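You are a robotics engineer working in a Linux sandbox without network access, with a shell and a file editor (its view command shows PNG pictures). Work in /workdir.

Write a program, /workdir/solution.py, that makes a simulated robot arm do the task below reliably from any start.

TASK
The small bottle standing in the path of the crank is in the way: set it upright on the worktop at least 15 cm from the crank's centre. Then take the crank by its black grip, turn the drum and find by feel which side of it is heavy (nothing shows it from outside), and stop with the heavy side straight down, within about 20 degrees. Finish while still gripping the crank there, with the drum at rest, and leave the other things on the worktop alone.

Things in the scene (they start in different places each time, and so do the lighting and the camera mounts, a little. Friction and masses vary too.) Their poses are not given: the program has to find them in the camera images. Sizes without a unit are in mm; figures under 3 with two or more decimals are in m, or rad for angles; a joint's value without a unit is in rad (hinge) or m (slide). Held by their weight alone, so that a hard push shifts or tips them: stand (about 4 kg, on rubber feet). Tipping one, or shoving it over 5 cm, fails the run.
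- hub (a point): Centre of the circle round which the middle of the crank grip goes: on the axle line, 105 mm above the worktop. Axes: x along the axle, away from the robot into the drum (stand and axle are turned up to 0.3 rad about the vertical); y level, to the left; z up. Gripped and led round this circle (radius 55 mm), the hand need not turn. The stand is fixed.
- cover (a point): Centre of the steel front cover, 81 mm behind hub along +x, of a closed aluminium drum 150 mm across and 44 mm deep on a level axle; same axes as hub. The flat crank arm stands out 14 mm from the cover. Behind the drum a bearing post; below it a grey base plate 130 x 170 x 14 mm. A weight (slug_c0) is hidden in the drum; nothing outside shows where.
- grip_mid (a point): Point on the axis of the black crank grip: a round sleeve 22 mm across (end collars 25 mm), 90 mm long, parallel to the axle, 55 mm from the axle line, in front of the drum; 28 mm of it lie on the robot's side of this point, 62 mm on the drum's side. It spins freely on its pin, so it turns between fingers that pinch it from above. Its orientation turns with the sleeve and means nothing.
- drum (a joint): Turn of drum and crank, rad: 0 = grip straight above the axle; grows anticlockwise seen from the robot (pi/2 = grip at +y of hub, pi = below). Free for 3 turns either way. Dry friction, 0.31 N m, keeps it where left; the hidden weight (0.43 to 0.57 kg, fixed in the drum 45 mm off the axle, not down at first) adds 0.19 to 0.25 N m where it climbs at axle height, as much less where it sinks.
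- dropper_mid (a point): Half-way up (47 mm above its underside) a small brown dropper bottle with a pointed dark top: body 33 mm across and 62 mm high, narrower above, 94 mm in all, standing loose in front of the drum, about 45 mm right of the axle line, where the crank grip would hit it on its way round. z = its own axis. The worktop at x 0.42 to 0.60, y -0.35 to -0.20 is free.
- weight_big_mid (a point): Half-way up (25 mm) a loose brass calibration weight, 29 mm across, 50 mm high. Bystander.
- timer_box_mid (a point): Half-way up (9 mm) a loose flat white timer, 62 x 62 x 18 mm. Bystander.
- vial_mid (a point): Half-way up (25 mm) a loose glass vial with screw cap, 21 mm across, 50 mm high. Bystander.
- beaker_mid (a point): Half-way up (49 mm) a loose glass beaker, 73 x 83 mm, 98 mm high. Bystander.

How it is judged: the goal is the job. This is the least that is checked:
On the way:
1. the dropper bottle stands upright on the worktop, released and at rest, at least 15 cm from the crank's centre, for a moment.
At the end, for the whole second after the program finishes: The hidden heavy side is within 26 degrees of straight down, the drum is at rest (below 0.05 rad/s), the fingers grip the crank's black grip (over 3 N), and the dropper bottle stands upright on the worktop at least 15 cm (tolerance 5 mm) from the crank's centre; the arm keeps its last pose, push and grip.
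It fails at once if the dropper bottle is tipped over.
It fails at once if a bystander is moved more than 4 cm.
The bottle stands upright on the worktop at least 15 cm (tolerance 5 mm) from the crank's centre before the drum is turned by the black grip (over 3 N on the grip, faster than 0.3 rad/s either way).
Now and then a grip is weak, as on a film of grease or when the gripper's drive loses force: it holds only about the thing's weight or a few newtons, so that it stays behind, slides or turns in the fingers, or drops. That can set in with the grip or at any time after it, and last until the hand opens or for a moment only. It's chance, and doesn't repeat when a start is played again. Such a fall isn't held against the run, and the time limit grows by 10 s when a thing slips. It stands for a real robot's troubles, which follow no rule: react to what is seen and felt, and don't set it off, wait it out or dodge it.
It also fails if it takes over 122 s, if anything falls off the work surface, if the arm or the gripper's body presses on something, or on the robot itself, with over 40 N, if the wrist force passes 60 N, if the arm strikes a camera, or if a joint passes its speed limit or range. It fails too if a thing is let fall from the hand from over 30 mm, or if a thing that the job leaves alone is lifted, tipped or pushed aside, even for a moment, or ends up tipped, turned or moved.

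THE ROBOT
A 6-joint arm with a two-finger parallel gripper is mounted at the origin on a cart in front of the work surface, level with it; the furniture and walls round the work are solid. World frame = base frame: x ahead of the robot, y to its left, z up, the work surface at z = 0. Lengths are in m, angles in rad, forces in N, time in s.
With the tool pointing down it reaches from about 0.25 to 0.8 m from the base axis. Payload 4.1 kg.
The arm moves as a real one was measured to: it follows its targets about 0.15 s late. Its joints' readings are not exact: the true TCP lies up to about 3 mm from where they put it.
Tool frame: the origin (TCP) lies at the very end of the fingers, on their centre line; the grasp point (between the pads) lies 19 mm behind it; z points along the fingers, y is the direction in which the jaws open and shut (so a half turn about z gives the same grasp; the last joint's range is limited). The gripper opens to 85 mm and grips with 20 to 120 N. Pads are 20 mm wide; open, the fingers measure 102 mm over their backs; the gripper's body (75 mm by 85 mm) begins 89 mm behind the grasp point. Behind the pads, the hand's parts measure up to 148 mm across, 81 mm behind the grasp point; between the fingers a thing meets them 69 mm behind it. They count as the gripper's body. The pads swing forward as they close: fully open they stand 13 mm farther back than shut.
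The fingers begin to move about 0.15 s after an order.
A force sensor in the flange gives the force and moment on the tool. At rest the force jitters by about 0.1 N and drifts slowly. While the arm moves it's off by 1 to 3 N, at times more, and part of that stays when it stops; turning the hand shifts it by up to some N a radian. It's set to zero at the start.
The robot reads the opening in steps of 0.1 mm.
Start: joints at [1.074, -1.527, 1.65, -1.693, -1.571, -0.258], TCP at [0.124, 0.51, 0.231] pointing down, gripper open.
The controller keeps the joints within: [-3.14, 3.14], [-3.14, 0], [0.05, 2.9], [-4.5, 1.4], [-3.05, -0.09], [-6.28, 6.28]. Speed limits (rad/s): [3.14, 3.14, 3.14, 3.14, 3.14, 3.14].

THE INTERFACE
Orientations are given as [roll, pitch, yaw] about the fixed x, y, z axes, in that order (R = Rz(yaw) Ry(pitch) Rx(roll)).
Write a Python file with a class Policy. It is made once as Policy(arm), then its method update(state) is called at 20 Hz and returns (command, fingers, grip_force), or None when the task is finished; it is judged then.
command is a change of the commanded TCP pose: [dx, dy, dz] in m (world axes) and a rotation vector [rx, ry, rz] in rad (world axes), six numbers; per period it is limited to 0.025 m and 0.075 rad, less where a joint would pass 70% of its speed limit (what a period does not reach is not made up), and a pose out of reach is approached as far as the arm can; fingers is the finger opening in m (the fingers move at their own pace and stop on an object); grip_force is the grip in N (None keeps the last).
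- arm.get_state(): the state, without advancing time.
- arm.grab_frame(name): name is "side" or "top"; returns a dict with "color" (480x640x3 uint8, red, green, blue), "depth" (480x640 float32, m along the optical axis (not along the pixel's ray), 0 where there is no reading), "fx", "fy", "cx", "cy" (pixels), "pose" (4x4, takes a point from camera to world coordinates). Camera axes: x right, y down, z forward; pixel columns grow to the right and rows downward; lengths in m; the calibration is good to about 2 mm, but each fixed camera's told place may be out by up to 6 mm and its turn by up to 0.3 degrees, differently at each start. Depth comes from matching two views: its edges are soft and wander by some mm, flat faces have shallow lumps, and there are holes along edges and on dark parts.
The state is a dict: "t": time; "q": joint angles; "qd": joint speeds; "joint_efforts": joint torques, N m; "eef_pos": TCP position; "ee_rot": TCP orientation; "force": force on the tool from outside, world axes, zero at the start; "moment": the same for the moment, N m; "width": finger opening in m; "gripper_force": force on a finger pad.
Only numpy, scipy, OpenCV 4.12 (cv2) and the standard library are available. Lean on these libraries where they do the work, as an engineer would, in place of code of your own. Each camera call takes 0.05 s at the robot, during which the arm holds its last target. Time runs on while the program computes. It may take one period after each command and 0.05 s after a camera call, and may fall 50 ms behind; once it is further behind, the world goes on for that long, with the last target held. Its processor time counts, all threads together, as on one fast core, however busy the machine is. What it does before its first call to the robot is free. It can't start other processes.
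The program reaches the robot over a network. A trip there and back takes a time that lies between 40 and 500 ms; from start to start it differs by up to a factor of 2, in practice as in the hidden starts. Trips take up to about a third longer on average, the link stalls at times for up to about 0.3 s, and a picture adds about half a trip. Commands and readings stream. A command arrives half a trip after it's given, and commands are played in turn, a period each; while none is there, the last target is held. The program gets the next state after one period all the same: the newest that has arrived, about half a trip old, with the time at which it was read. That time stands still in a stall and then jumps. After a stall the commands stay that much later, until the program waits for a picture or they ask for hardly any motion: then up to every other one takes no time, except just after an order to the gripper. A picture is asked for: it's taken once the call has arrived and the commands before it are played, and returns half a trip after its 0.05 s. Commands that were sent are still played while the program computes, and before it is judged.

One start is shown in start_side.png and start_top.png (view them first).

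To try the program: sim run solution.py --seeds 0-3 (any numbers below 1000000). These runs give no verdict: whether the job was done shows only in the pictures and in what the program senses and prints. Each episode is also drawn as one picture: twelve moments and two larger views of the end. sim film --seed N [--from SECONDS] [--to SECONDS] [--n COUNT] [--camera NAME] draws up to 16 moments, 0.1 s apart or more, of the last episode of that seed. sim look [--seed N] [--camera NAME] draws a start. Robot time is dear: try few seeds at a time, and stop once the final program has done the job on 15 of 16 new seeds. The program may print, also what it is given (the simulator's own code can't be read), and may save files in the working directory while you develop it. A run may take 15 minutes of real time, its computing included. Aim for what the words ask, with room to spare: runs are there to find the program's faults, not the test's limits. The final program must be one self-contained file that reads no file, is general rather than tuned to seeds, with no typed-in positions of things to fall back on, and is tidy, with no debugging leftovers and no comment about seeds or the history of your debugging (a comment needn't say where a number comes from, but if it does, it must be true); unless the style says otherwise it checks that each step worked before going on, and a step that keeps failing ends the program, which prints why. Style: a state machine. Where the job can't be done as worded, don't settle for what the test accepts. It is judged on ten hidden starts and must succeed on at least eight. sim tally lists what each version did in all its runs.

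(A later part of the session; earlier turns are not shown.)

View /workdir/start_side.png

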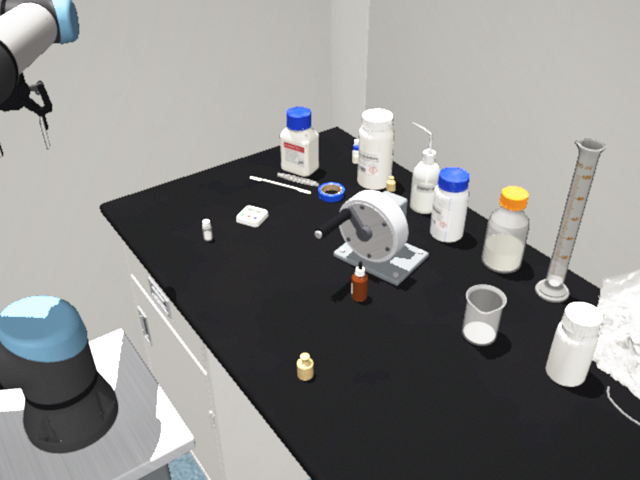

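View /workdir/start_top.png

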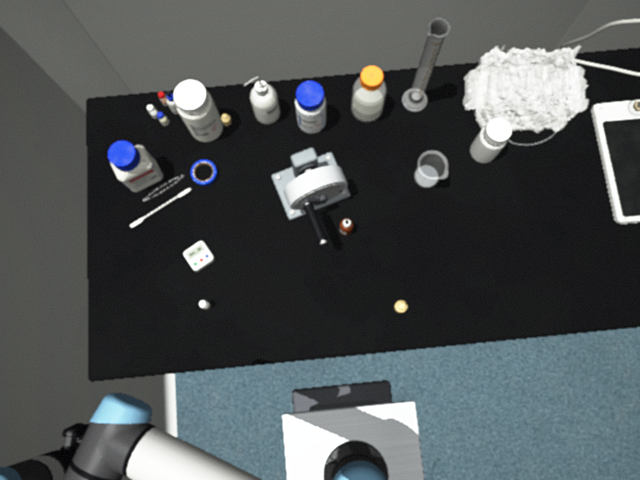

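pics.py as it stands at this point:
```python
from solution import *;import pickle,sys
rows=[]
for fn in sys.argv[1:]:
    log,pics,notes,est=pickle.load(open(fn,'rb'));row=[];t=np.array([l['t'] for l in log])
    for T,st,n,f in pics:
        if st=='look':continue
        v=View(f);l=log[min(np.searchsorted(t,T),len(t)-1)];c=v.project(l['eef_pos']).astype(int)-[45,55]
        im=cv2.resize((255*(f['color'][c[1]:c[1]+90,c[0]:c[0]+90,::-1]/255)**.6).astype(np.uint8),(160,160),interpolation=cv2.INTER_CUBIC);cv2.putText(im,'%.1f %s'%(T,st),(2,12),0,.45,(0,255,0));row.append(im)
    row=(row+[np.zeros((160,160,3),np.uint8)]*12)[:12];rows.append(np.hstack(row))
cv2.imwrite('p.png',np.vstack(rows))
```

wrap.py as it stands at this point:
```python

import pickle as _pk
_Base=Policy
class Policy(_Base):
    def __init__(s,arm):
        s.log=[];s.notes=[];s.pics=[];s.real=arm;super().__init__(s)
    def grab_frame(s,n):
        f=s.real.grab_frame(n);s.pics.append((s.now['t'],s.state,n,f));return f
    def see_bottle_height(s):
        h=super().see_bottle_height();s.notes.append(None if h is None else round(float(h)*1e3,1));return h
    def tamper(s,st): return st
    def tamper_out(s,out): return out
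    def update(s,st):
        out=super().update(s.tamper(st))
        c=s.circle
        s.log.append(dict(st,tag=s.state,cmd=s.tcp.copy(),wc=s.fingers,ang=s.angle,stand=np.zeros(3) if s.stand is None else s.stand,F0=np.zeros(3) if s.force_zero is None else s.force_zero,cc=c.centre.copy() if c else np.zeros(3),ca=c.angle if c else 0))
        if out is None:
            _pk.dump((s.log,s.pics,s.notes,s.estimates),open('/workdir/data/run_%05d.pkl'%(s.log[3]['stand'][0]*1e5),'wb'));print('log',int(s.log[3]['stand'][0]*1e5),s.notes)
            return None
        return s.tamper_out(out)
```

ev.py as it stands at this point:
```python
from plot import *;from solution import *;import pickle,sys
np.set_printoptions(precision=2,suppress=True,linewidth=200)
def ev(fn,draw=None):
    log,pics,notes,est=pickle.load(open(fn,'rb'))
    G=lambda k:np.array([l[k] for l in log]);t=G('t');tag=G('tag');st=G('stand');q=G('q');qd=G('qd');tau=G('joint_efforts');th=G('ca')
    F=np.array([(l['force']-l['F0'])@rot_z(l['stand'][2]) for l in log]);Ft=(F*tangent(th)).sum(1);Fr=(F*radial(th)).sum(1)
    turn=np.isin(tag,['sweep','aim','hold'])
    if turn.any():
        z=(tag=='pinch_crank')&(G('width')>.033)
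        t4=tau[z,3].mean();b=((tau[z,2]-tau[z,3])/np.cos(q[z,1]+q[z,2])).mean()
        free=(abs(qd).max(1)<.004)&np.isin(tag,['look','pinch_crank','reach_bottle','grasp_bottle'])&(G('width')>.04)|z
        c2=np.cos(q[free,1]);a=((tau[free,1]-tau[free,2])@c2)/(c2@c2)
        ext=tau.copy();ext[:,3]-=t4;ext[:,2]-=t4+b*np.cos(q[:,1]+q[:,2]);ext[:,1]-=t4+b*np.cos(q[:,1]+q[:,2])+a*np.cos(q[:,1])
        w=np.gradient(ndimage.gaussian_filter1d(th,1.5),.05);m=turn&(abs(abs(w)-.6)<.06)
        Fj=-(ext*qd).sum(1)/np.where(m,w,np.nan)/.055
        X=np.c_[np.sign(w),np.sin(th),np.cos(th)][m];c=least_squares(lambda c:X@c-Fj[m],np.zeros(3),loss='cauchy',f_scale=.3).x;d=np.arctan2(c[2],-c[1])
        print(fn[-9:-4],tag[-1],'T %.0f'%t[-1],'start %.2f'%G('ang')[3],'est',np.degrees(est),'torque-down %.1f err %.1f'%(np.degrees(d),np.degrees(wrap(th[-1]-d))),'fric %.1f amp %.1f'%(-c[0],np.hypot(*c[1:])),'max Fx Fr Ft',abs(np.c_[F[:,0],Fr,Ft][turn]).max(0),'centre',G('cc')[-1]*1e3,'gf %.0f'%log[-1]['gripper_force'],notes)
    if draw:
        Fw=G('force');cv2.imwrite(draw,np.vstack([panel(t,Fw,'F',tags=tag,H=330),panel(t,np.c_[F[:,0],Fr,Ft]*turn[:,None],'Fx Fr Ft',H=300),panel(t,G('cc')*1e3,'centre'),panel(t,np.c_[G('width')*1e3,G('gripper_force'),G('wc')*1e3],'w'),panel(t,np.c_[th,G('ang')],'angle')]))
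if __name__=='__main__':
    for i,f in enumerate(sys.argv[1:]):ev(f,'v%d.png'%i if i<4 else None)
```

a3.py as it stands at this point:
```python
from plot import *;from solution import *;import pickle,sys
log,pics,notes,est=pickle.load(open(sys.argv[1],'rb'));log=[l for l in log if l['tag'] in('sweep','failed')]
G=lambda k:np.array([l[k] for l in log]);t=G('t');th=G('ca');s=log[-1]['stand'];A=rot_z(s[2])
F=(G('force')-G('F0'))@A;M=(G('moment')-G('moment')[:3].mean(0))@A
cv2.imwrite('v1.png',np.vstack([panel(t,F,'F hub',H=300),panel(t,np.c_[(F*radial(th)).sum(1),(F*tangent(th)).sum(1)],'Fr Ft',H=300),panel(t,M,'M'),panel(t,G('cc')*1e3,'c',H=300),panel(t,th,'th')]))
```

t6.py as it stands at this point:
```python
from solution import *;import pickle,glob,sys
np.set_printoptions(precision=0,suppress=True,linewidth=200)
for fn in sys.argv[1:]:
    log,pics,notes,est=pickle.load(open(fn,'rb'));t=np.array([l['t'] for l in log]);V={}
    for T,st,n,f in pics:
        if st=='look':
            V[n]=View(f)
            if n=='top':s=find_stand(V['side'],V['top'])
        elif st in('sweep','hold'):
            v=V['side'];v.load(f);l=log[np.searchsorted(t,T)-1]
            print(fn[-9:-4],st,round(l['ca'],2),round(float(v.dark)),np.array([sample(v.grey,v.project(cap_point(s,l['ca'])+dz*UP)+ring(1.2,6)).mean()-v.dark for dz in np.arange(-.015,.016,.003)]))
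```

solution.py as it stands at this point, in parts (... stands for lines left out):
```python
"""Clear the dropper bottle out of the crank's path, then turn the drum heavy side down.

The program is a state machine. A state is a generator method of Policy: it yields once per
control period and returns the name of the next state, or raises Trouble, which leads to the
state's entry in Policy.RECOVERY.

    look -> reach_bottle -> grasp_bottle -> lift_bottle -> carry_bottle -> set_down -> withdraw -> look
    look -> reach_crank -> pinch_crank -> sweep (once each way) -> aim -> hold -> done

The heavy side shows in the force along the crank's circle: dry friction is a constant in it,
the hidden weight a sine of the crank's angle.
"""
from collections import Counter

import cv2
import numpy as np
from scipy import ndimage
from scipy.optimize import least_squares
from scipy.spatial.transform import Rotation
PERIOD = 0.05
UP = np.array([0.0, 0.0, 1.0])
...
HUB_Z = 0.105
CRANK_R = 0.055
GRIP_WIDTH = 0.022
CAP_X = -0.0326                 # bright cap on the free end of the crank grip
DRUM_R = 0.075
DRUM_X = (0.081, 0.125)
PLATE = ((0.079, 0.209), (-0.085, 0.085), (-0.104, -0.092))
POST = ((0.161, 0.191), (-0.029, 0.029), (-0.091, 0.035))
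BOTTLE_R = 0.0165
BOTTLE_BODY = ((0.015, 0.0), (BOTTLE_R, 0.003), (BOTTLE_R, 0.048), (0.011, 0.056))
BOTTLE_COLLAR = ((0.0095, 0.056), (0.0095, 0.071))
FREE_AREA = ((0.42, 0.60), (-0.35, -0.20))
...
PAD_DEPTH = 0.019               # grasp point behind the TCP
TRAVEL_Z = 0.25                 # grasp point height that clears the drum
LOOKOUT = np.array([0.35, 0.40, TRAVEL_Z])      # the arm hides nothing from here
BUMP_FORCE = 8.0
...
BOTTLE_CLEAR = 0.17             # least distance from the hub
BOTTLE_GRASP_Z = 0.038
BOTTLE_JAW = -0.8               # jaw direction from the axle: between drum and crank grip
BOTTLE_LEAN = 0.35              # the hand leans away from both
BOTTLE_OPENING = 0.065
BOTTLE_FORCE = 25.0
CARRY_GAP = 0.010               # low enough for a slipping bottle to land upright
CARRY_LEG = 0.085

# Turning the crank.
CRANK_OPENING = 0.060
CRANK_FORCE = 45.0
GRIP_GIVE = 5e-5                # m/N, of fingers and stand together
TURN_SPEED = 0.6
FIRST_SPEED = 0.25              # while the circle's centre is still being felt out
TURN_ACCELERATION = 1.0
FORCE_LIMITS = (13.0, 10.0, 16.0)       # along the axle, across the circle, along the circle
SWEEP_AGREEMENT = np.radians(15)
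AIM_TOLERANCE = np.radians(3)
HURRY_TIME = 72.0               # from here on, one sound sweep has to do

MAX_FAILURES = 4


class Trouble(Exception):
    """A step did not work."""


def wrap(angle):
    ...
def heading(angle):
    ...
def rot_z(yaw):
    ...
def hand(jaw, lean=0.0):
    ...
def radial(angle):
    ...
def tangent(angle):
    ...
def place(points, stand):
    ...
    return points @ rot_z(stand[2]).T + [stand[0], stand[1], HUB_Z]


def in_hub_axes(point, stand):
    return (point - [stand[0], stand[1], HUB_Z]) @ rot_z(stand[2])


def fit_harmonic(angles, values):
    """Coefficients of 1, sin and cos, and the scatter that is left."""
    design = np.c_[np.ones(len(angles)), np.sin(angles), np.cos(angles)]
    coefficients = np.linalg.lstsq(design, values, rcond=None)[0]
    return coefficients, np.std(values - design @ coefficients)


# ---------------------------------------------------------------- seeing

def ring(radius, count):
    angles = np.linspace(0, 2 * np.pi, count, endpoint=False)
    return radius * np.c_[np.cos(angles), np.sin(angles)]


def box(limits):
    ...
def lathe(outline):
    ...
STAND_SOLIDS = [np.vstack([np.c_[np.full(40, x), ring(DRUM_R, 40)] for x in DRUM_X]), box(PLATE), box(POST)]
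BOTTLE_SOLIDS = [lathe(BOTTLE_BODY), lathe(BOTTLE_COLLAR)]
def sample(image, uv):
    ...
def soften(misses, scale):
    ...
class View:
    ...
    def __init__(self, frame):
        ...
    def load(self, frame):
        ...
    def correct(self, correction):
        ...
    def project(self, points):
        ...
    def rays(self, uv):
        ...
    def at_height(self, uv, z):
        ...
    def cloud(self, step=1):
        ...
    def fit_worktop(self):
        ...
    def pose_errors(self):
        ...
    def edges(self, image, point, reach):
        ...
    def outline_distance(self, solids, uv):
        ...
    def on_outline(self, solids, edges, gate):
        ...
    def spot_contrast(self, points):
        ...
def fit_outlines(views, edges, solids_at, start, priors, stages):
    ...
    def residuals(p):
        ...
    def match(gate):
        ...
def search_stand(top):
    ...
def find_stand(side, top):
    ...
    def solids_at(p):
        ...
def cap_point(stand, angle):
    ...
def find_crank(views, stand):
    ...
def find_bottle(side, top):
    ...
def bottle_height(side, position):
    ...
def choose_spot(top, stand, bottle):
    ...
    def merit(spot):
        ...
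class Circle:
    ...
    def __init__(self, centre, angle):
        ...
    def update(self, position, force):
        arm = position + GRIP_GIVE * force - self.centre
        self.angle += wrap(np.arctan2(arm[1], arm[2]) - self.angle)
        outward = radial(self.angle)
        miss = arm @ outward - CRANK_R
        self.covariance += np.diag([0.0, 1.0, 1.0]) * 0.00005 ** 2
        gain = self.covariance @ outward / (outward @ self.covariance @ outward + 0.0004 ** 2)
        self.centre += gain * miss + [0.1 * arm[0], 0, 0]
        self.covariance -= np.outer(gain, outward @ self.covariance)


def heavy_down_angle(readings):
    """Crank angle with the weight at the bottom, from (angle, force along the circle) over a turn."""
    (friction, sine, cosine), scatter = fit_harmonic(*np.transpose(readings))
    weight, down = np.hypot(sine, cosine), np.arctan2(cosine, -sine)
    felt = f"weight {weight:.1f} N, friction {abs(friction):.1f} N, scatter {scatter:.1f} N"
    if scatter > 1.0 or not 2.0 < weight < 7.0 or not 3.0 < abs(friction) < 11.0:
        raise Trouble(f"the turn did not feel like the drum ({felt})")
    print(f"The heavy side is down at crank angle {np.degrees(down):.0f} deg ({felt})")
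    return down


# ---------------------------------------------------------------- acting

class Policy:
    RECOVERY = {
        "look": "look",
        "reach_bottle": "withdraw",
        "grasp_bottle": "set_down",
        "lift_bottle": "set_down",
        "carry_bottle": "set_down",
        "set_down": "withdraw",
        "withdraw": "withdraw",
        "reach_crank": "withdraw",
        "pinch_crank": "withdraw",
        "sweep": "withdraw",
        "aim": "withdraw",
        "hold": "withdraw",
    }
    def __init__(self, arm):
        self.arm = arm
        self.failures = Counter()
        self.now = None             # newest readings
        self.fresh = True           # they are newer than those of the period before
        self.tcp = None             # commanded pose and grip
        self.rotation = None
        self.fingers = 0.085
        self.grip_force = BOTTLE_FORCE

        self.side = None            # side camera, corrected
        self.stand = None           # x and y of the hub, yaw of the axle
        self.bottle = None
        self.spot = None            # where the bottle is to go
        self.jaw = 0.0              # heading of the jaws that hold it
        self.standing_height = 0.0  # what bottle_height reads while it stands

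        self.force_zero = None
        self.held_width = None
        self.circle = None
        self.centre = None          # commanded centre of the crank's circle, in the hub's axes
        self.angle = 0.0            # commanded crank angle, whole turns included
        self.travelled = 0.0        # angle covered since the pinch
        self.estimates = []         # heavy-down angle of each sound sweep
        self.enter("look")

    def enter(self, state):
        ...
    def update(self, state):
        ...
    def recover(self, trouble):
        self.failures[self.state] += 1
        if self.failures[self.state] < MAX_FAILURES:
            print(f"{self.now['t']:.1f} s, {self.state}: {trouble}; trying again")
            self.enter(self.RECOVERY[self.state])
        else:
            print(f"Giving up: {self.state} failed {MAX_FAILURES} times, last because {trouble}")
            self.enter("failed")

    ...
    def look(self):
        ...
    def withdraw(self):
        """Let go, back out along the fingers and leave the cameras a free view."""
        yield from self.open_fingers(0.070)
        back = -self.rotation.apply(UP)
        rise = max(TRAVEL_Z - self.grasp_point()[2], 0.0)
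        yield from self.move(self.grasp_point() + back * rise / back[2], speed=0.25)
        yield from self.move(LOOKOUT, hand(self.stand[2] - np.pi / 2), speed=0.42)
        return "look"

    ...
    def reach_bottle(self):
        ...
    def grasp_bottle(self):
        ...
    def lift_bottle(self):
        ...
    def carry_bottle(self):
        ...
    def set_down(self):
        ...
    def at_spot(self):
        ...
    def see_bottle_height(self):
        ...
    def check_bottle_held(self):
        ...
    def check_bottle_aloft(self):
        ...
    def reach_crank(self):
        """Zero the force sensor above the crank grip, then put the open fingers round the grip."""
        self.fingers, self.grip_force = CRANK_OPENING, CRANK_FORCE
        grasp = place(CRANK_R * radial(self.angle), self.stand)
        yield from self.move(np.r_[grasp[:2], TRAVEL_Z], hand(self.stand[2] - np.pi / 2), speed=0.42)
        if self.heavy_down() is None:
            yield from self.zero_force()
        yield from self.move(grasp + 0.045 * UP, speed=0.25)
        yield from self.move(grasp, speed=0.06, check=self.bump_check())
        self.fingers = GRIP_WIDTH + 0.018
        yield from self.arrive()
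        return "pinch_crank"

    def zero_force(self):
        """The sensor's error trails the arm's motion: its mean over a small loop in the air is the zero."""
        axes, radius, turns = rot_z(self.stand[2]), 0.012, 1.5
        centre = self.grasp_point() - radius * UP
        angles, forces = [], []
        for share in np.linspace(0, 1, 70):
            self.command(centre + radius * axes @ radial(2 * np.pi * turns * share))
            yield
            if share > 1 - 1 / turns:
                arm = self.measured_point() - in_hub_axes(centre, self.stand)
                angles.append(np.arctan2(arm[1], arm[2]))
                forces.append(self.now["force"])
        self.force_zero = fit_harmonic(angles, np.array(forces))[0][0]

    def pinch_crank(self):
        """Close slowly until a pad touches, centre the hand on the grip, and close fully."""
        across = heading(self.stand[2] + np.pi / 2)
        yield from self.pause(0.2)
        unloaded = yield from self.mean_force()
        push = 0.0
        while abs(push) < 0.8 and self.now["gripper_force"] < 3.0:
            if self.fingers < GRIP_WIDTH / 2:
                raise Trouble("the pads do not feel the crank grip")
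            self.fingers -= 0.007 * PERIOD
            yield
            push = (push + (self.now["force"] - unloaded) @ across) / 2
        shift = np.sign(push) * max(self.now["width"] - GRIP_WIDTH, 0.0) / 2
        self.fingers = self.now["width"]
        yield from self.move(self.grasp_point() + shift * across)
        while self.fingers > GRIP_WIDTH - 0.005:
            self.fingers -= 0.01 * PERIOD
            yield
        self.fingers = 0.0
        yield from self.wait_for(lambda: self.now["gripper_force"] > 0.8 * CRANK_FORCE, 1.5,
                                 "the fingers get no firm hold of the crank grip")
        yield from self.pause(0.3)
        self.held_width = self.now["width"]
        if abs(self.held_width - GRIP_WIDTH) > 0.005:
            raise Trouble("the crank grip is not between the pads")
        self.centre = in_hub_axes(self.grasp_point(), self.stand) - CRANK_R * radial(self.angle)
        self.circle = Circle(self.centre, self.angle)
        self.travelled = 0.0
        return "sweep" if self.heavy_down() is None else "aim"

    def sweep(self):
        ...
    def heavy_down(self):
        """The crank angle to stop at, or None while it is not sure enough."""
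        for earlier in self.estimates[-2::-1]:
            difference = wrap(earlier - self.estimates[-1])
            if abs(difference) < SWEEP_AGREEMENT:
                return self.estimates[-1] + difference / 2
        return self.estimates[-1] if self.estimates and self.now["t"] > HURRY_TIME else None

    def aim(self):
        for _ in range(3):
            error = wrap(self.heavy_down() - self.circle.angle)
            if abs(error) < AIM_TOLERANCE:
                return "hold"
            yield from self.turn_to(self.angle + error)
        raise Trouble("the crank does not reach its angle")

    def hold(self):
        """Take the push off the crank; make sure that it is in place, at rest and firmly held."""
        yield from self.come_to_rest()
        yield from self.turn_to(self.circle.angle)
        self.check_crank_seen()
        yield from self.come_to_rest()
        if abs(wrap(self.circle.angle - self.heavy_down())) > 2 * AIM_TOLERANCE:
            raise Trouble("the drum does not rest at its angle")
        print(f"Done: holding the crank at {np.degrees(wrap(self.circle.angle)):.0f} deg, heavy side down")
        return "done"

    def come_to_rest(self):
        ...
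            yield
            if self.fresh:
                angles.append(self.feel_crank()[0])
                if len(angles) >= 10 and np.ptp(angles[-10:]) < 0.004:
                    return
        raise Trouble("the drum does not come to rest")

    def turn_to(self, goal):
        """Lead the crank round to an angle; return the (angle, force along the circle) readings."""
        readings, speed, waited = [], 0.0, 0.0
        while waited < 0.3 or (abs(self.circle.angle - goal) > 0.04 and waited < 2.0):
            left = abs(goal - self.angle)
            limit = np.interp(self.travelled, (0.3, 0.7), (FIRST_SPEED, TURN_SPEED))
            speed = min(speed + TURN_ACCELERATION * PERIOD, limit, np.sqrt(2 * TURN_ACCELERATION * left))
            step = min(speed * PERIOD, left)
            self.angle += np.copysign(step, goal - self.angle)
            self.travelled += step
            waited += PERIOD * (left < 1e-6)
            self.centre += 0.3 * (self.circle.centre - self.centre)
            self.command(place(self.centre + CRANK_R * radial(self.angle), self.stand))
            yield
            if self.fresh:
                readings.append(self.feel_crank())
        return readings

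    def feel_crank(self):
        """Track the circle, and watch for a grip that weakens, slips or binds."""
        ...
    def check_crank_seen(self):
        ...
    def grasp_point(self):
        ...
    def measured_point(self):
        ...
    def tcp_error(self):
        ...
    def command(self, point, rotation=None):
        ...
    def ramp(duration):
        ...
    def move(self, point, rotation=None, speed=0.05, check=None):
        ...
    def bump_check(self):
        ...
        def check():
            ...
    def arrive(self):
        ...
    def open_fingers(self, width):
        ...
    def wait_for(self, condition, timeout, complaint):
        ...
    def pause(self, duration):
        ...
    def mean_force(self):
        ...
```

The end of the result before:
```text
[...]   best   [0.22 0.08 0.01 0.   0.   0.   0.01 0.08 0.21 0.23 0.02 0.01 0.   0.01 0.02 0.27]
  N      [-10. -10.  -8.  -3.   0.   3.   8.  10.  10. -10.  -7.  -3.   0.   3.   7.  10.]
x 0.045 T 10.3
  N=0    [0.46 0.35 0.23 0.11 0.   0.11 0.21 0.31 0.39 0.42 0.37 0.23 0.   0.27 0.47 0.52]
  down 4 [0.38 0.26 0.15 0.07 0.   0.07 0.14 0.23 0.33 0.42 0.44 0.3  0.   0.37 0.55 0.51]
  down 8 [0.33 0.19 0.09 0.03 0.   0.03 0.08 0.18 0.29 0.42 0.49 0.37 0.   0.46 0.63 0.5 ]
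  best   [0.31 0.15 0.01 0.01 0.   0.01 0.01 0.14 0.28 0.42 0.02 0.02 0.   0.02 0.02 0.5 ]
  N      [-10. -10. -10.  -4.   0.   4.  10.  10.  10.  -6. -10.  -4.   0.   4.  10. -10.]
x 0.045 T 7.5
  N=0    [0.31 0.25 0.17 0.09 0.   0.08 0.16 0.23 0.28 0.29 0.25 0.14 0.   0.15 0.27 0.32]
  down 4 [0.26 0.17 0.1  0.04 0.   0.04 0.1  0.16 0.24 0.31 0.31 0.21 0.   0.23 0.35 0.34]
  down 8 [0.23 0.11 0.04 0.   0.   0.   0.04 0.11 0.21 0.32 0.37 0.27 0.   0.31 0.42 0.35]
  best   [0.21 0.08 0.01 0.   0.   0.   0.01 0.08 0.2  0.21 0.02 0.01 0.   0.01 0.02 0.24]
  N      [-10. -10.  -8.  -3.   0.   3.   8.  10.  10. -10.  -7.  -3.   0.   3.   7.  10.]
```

```bash
cd /workdir; cat > a4.py <<'E'
from solution import *;import pickle
for n,truth in((49458,-32.2),(51417,-162.4),(53559,-11.7),(55796,113.4),(57343,-136.1)):
    log=pickle.load(open('data/run_%d.pkl'%n,'rb'))[0];log=[l for l in log if l['tag']=='sweep' and l['gripper_force']>30]
    th=np.array([l['ca'] for l in log]);F=np.array([(l['force']-l['F0'])@rot_z(l['stand'][2]) for l in log]);Ft=(F*tangent(th)).sum(1);w=np.gradient(th,.05)
    m=(abs(w)>.2)&(abs(w)<.8)&(abs(wrap(th-np.radians(truth)))<.4);X=np.c_[-np.sign(w),np.sin(th),np.cos(th)][m];c=np.linalg.lstsq(X,Ft[m],rcond=None)[0]
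    print(n,(w[m]>0).sum(),(w[m]<0).sum(),'f %.1f A %.1f err %.1f'%(c[0],np.hypot(*c[1:]),np.degrees(np.arctan2(c[2],-c[1]))-truth))
log,pics,_,_=pickle.load(open('data/run_51245.pkl','rb'));V=[View(p[3]) for p in pics[:2]];print(find_stand(*V),[v.pose_errors().round(1) for v in V])
E
python3 a4.py; grep -n "def reach_crank" solution.py
```

```text
49458 27 26 f 6.0 A 3.8 err 0.6
51417 26 28 f 6.2 A 4.4 err -2.4
53559 27 27 f 6.1 A 4.3 err -2.2
55796 49 27 f 6.1 A 4.3 err 1.3
57343 27 27 f 6.0 A 4.2 err -0.1
[ 0.51245564 -0.01511728  0.21460774] [array([ 0.6, -0. , -1.1, -1. , -0.2, -0.3,  0.7,  0.3,  0.3]), array([-0.6,  0. , -0.9, -1.3,  0.6, -0.2,  0.2,  0.2,  0.6])]
591:    def reach_crank(self):
```

```bash
cd /workdir; cp solution.py old_v6.py; python3 - <<'E'
s=open('solution.py').read()
def rep(a,b):
    global s
    assert s.count(a)==1,a
    s=s.replace(a,b)
def between(a,b,new):
    global s
    i=s.index(a);j=s.index(b,i);s=s[:i]+new+s[j:]
rep("pinch_crank -> sweep (once each way) -> aim","pinch_crank -> rock (each way) -> aim")
rep('''the hidden weight a sine of the crank's angle.
''','''the hidden weight a sine of the crank's angle. Lifting the weight to axle height takes enough
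force to make the stand skid, so the crank follows it downhill and rocks it across its low point.
''')
between("CRANK_OPENING =","MAX_FAILURES",'''CRANK_GRASP_X = 0.032           # near the drum, where the hand has less leverage on the stand
CRANK_LEAN = 0.15               # the hand leans away from the drum
CRANK_OPENING = 0.060
CRANK_FORCE = 60.0
GRIP_GIVE = 5e-5                # m/N, of fingers and stand together
TURN_SPEED = 0.38
FIRST_SPEED = 0.22              # while the circle's centre is still being felt out
TURN_ACCELERATION = 1.0
FORCE_LIMITS = (12.0, 9.0, 14.0)        # along the axle, across the circle, along the circle
USUAL_FRICTION = 6.0            # N at the grip, as the moving sensor reads it
CLIMB_FORCE = 0.35              # this much over the friction means the weight is climbing
RUN_UP = 0.08                   # angle after a start in which the force builds up
MAX_PASSES = 6
AIM_TOLERANCE = np.radians(3)

''')
between("def fit_harmonic(","# ---------------------------------------------------------------- seeing","")
between("def heavy_down_angle(","# ---------------------------------------------------------------- acting",'''class Drum:
    """Least-squares model of the force along the circle: -direction * friction + a sin + b cos."""

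    def __init__(self):
        self.readings = np.zeros((0, 3))        # angle, force, direction
        self.passes = 0
        self.friction, self.weight, self.down, self.scatter = USUAL_FRICTION, 0.0, 0.0, 0.0

    def add_pass(self, readings, direction):
        self.passes += 1
        self.readings = np.vstack([self.readings, np.c_[readings, np.full(len(readings), direction)]])
        angles, forces, directions = self.readings.T
        design = np.c_[-directions, np.sin(angles), np.cos(angles)]
        prior = np.diag([1.0, 0.05, 0.05])      # decides only while the readings are few
        fit = np.linalg.lstsq(np.vstack([design, prior]), np.r_[forces, USUAL_FRICTION, 0, 0], rcond=None)[0]
        self.friction, self.weight, self.down = fit[0], np.hypot(fit[1], fit[2]), np.arctan2(fit[2], -fit[1])
        self.scatter = np.std(forces - design @ fit)

    def downhill(self, angle):
        """The way in which the weight sinks; at first, the way that presses the stand onto its feet."""
        return np.copysign(1.0, wrap(self.down - angle) if self.passes else np.sin(angle))

    def is_known(self):
        """The weight was felt crossing its low point in both directions, and feels as it should."""
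        offsets, directions = wrap(self.readings[:, 0] - self.down), self.readings[:, 2]
        crossed = all(np.any((directions == direction) & (abs(offsets - side) < 0.05))
                      for direction in (-1, 1) for side in (-0.15, 0.15))
        return crossed and 2.0 < self.weight < 7.0 and self.scatter < 0.7


''')
rep('''        "sweep": "withdraw",''','''        "rock": "withdraw",''')
rep('''        self.estimates = []         # heavy-down angle of each sound sweep
''','''        self.drum = Drum()
''')
rep("hand(self.stand[2] - np.pi / 2), speed=0.42)\n        return","self.crank_hand(), speed=0.42)\n        return")
between("        grasp = place(CRANK_R * radial(self.angle), self.stand)","        yield from self.move(grasp + 0.045",'''        grasp = place(CRANK_R * radial(self.angle) + [CRANK_GRASP_X, 0, 0], self.stand)
        yield from self.move(np.r_[grasp[:2], TRAVEL_Z], self.crank_hand(), speed=0.42)
        if not self.drum.is_known():
            yield from self.zero_force()
''')
rep("GRIP_WIDTH + 0.018","GRIP_WIDTH + 0.022")
rep('''    def zero_force(self):''','''    def crank_hand(self):
        return hand(self.stand[2] - np.pi / 2, CRANK_LEAN)

    def zero_force(self):''')
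rep('''        self.force_zero = fit_harmonic(angles, np.array(forces))[0][0]
''','''        design = np.c_[np.ones(len(angles)), np.sin(angles), np.cos(angles)]
        self.force_zero = np.linalg.lstsq(design, np.array(forces), rcond=None)[0][0]
''')
rep("while self.fingers > GRIP_WIDTH - 0.005:","while self.fingers > GRIP_WIDTH - 0.006:")
rep("if abs(self.held_width - GRIP_WIDTH) > 0.005:","if not GRIP_WIDTH - 0.007 < self.held_width < GRIP_WIDTH + 0.002:")
between('        return "sweep" if self.heavy_down() is None','    def aim(self):','''        return "aim" if self.drum.is_known() else "rock"

    def rock(self):
        """One pass: turn downhill until the weight has gone through its low point and climbs again."""
        start = self.circle.angle
        direction = self.drum.downhill(start)

        def under_way(readings):
            return [(angle, force) for angle, force in readings if direction * (angle - start) > RUN_UP]

        def climbing(readings):
            pushes = [-direction * force for _, force in under_way(readings[-6:])]
            return len(pushes) == 6 and np.mean(pushes) > self.drum.friction + CLIMB_FORCE

        reach = 1.4 * np.pi
        readings = under_way((yield from self.turn_to(self.angle + direction * reach, climbing)))
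        if not readings or abs(self.circle.angle - start) > reach - 0.1:
            raise Trouble("the weight is not felt climbing")
        self.check_crank_seen()
        self.drum.add_pass(readings, direction)
        felt = (f"weight {self.drum.weight:.1f} N, friction {self.drum.friction:.1f} N, "
                f"scatter {self.drum.scatter:.1f} N")
        if self.drum.is_known():
            print(f"The heavy side is down at crank angle {np.degrees(self.drum.down):.0f} deg ({felt})")
            return "aim"
        if self.drum.passes >= MAX_PASSES or self.drum.scatter > 1.0:
            self.drum = Drum()
            raise Trouble(f"the forces do not show the heavy side ({felt})")
        return "rock"

''')
rep("wrap(self.heavy_down() - self.circle.angle)","wrap(self.drum.down - self.circle.angle)")
rep("self.circle.angle - self.heavy_down()","self.circle.angle - self.drum.down")
rep('''    def turn_to(self, goal):
        """Lead the crank round to an angle; return the (angle, force along the circle) readings."""
''','''    def turn_to(self, goal, enough=None):
        """Lead the crank to an angle, or until enough(readings); return the (angle, force) readings."""
''')
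rep('''                readings.append(self.feel_crank())
        return readings''','''                readings.append(self.feel_crank())
            if enough and enough(readings):
                goal = self.angle + np.copysign(speed ** 2 / (2 * TURN_ACCELERATION), goal - self.angle)
                enough = None
        return readings''')
rep("(0.3, 0.7), (FIRST","(0.25, 0.5), (FIRST")
rep("0.00005 ** 2","0.00007 ** 2")
open('solution.py','w').write(s)
E
sed -i 's/s.notes,s.estimates)/s.notes,[s.drum.down])/' wrap.py
sed -i "s/\['sweep','aim','hold'\]/['rock','aim','hold']/; s/abs(abs(w)-.6)<.06/abs(abs(w)-.38)<.03/" ev.py; sed -i "s/'sweep','failed'/'rock','aim','hold','failed'/" a3.py; sed -i "s/'sweep','hold'/'rock','hold'/" t6.py
cat solution.py wrap.py > dev.py; sim run dev.py --seeds 102-103;  python3 ev.py $(ls -t data/run* | head -2); python3 t6.py $(ls -t data/run* | head -2); python3 pics.py $(ls -t data/run* | head -2)
```

```text
seed 102: ran (61.87 s, 0.61 s of it while the program computed)
  peaks (forces smoothed over 0.04 s; joint_speed as a share of its limit): {'wrist_N': 16.03, 'joint_speed': 0.45}
  printed:
    The bottle stands upright 33 cm from the crank's centre
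    The heavy side is down at crank angle -63 deg (weight 3.7 N, friction 6.1 N, scatter 0.2 N)
    Done: holding the crank at -64 deg, heavy side down
    log 50363 [0.0, 10.0, 10.0, 9.0, 9.5, 9.0]
seed 103: ran (61.05 s, 0.62 s of it while the program computed)
  peaks (forces smoothed over 0.04 s; joint_speed as a share of its limit): {'wrist_N': 18.13, 'joint_speed': 0.46}
  printed:
    The bottle stands upright 22 cm from the crank's centre
    The heavy side is down at crank angle -114 deg (weight 3.9 N, friction 6.1 N, scatter 0.2 N)
    Done: holding the crank at -113 deg, heavy side down
    log 51245 [0.0, 9.5, 10.5, 10.0, 11.0]
seed 102 drawn, picture: /workdir/pics/film_20_102.png
seed 103 drawn, picture: /workdir/pics/film_20_103.png
2 run
50363 done T 60 start 1.37 est [-62.8] torque-down -63.4 err -0.1 fric 5.7 amp 3.6 max Fx Fr Ft [5.85 3.59 8.46] centre [32.22  0.94  2.3 ] gf 59 [0.0, 10.0, 10.0, 9.0, 9.5, 9.0]
51245 done T 59 start 1.09 est [-114.13] torque-down -110.9 err -2.0 fric 5.7 amp 4.0 max Fx Fr Ft [4.5  3.61 8.  ] centre [32.54 -5.16  3.05] gf 60 [0.0, 9.5, 10.5, 10.0, 11.0]
50363 rock 1.61 40 [ 31.  58.  85. 100. 105. 109. 100.  67.  30.  11.  10.]
50363 rock -1.41 40 [ 25.  55.  82.  95. 104. 121. 120.  82.  27.   1.   2.]
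50363 rock -0.73 40 [ 4. 15. 39. 69. 90. 98. 97. 95. 73. 34.  7.]
50363 hold -1.11 40 [  8.  31.  62.  87.  97.  99. 100.  86.  50.  14.   2.]
51245 rock 4.71 31 [-1. 13. 36. 57. 65. 70. 77. 69. 37.  5. -7.]
51245 rock 3.95 31 [ 8. 32. 56. 67. 73. 78. 72. 45. 11. -8. -7.]
51245 hold 4.31 31 [ 3. 24. 49. 64. 69. 75. 74. 51. 16. -7. -8.]
```

View /workdir/v1.png

View /workdir/pics/film_20_103.png

```bash
cd /workdir; cat > a5.py <<'E'
from solution import *;import pickle,sys
for fn in sys.argv[1:]:
    log,pics,_,_=pickle.load(open(fn,'rb'));L=[l for l in log if l['tag'] in('rock','aim','hold')]
    R=Rotation.from_euler('xyz',L[0]['ee_rot']).as_matrix();M=np.array([l['moment']@R[:,2] for l in L]);print('twist',np.round([M.min()-M[0],M.max()-M[0]],2),'end speed',np.abs([l['qd'] for l in log[-5:]]).max().round(4))
    f=[p for p in pics if p[2]=='side'];V=[View(p[3]) for p in pics[:2]];s=find_stand(*V);v=V[0];out=[]
    for p in(f[0],f[-1]):
        v.load(p[3]);e=v.edges(v.grey,place(np.array([.13,0,-.04]),s),90)
        x,c=fit_outlines([v],[e],lambda q:[place(a,q) for a in STAND_SOLIDS],s,lambda q:(q-s)/.05,((5,1.5),(2,.8)));out.append(x)
    print('stand moved mm, mrad',np.round((out[1]-out[0])*1e3,1))
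E
python3 a5.py data/run_50363.pkl data/run_51245.pkl
```

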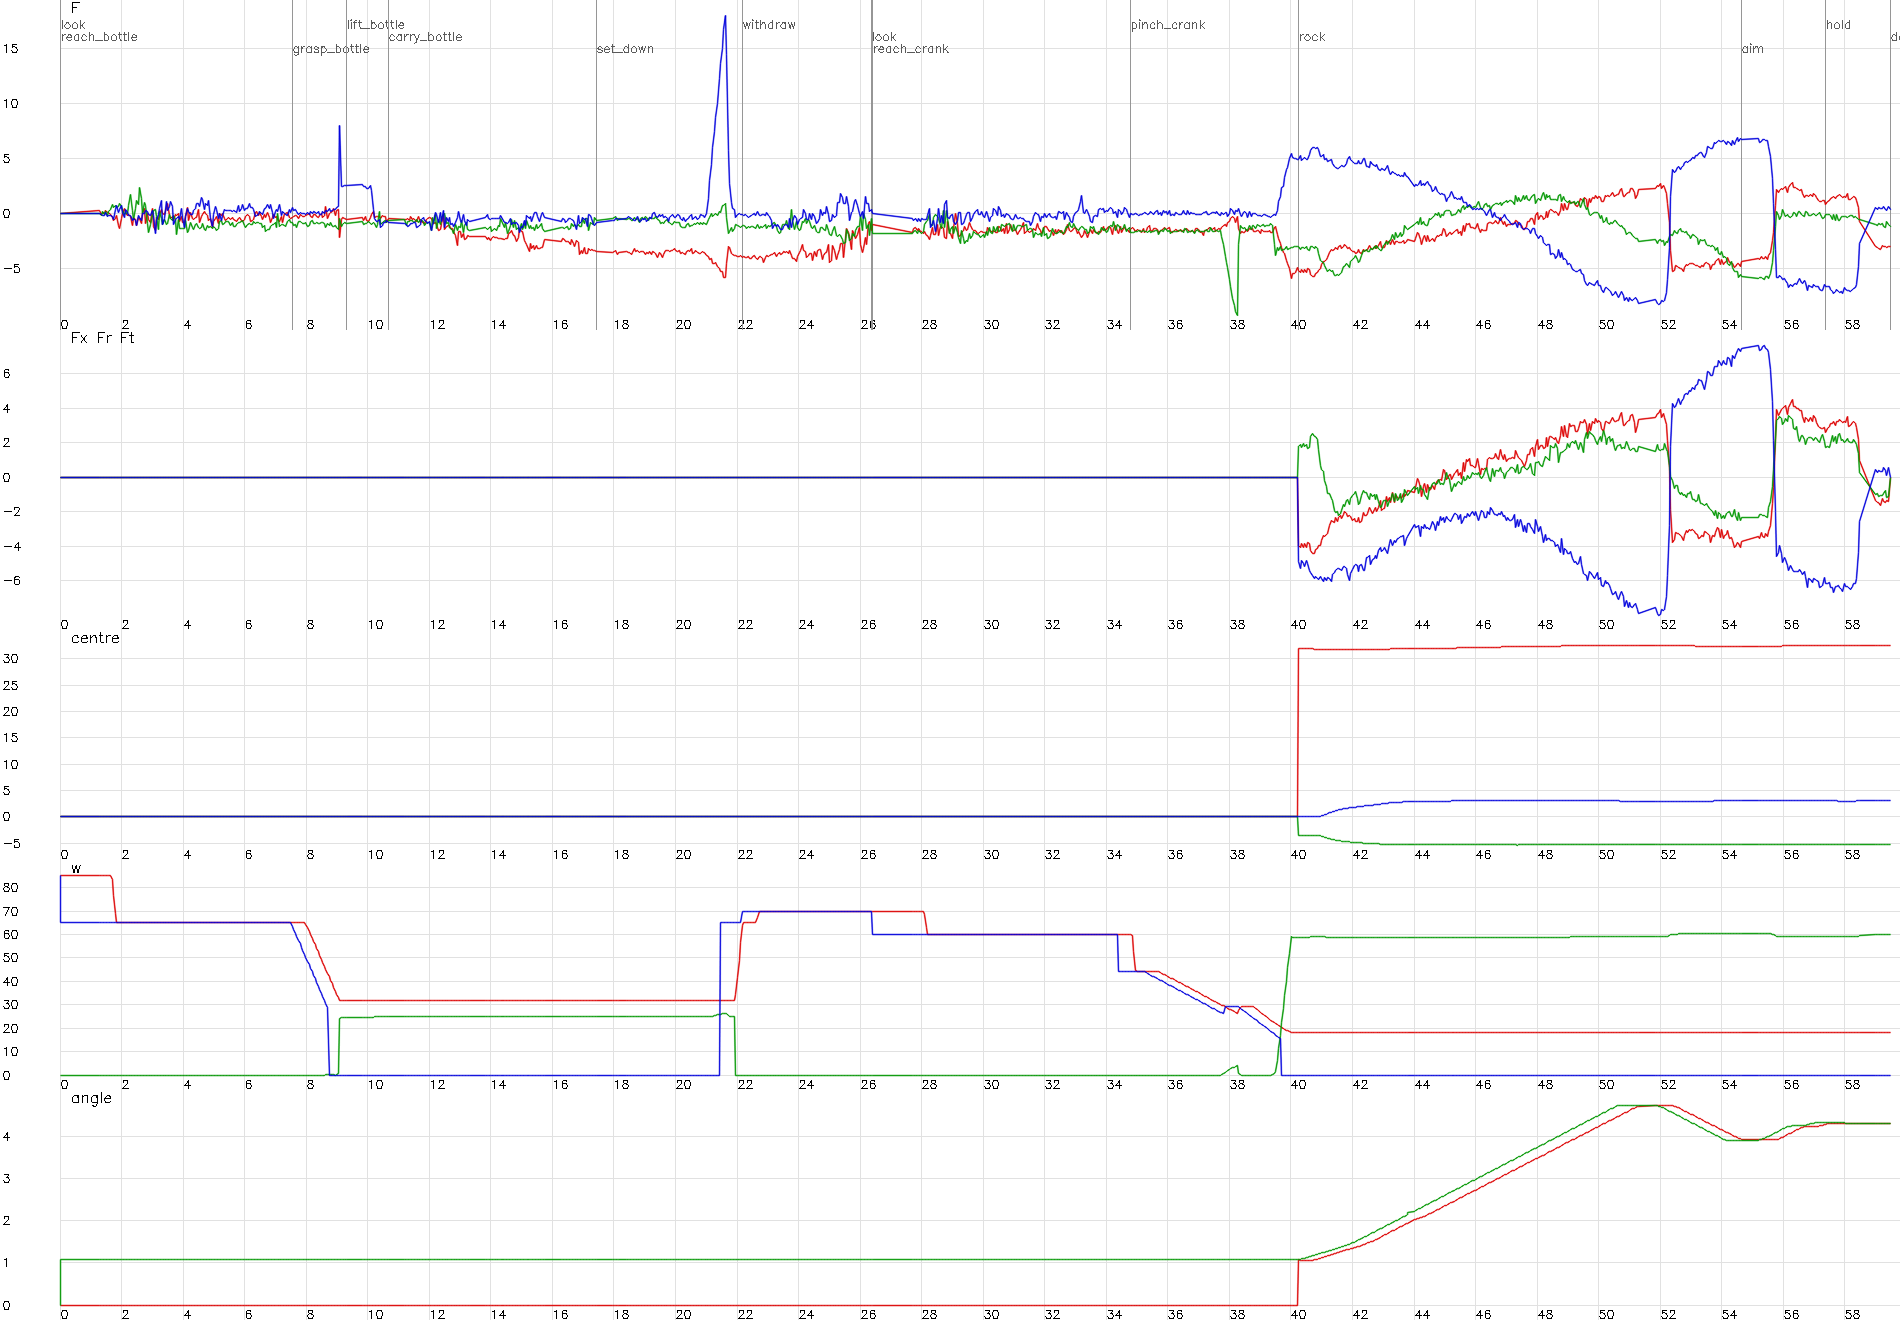

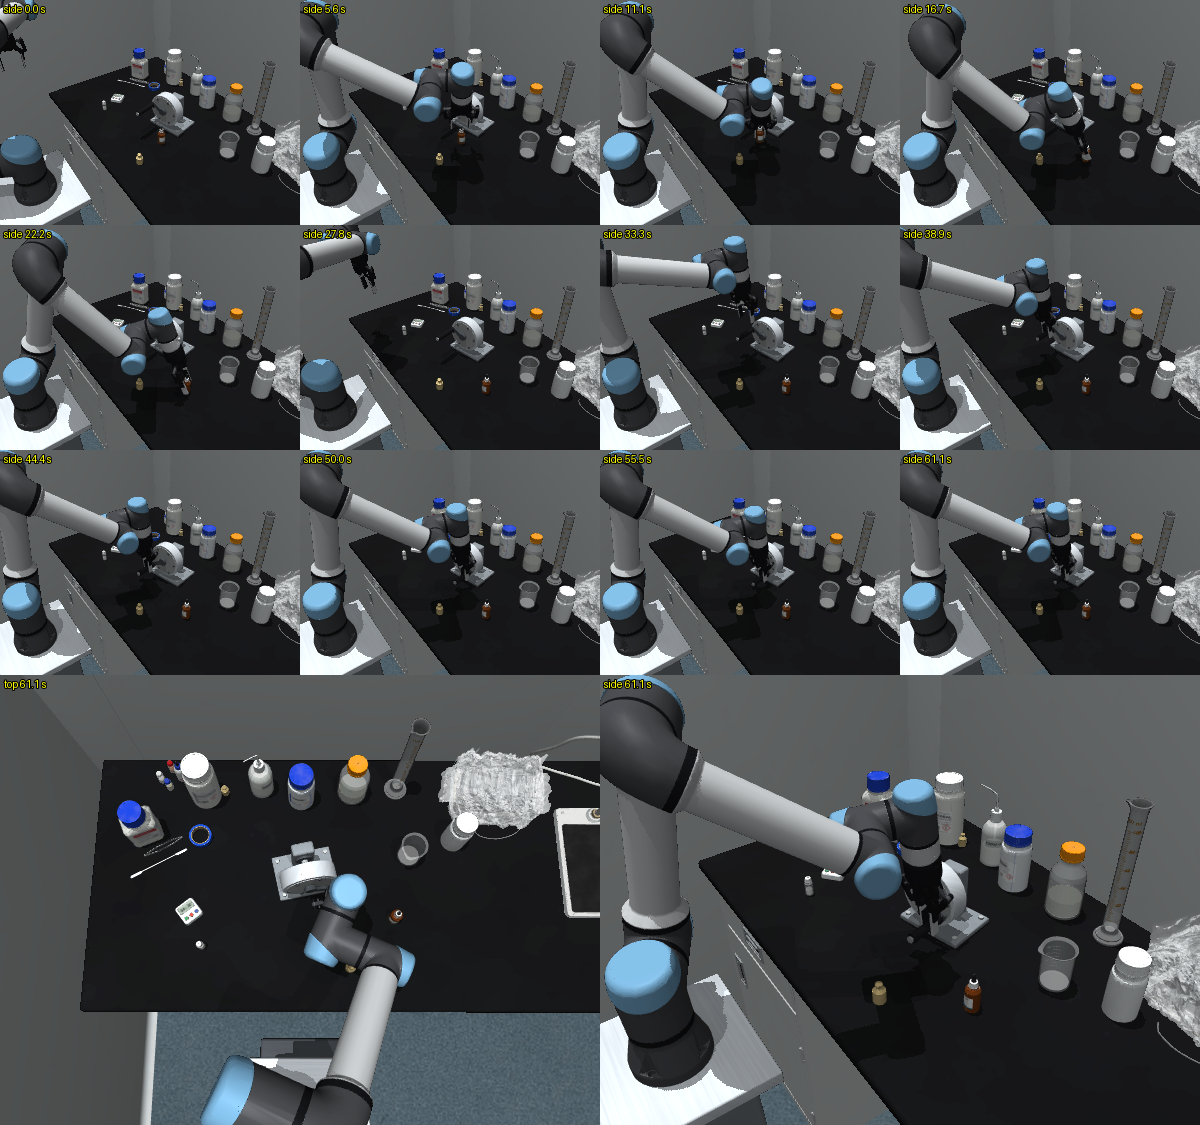

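```text
twist [-0.04  0.03] end speed 0.0015
stand moved mm, mrad [-0.   0.2  0.1]
twist [-0.06  0.05] end speed 0.0017
stand moved mm, mrad [-0.3 -0.4 -0. ]
```

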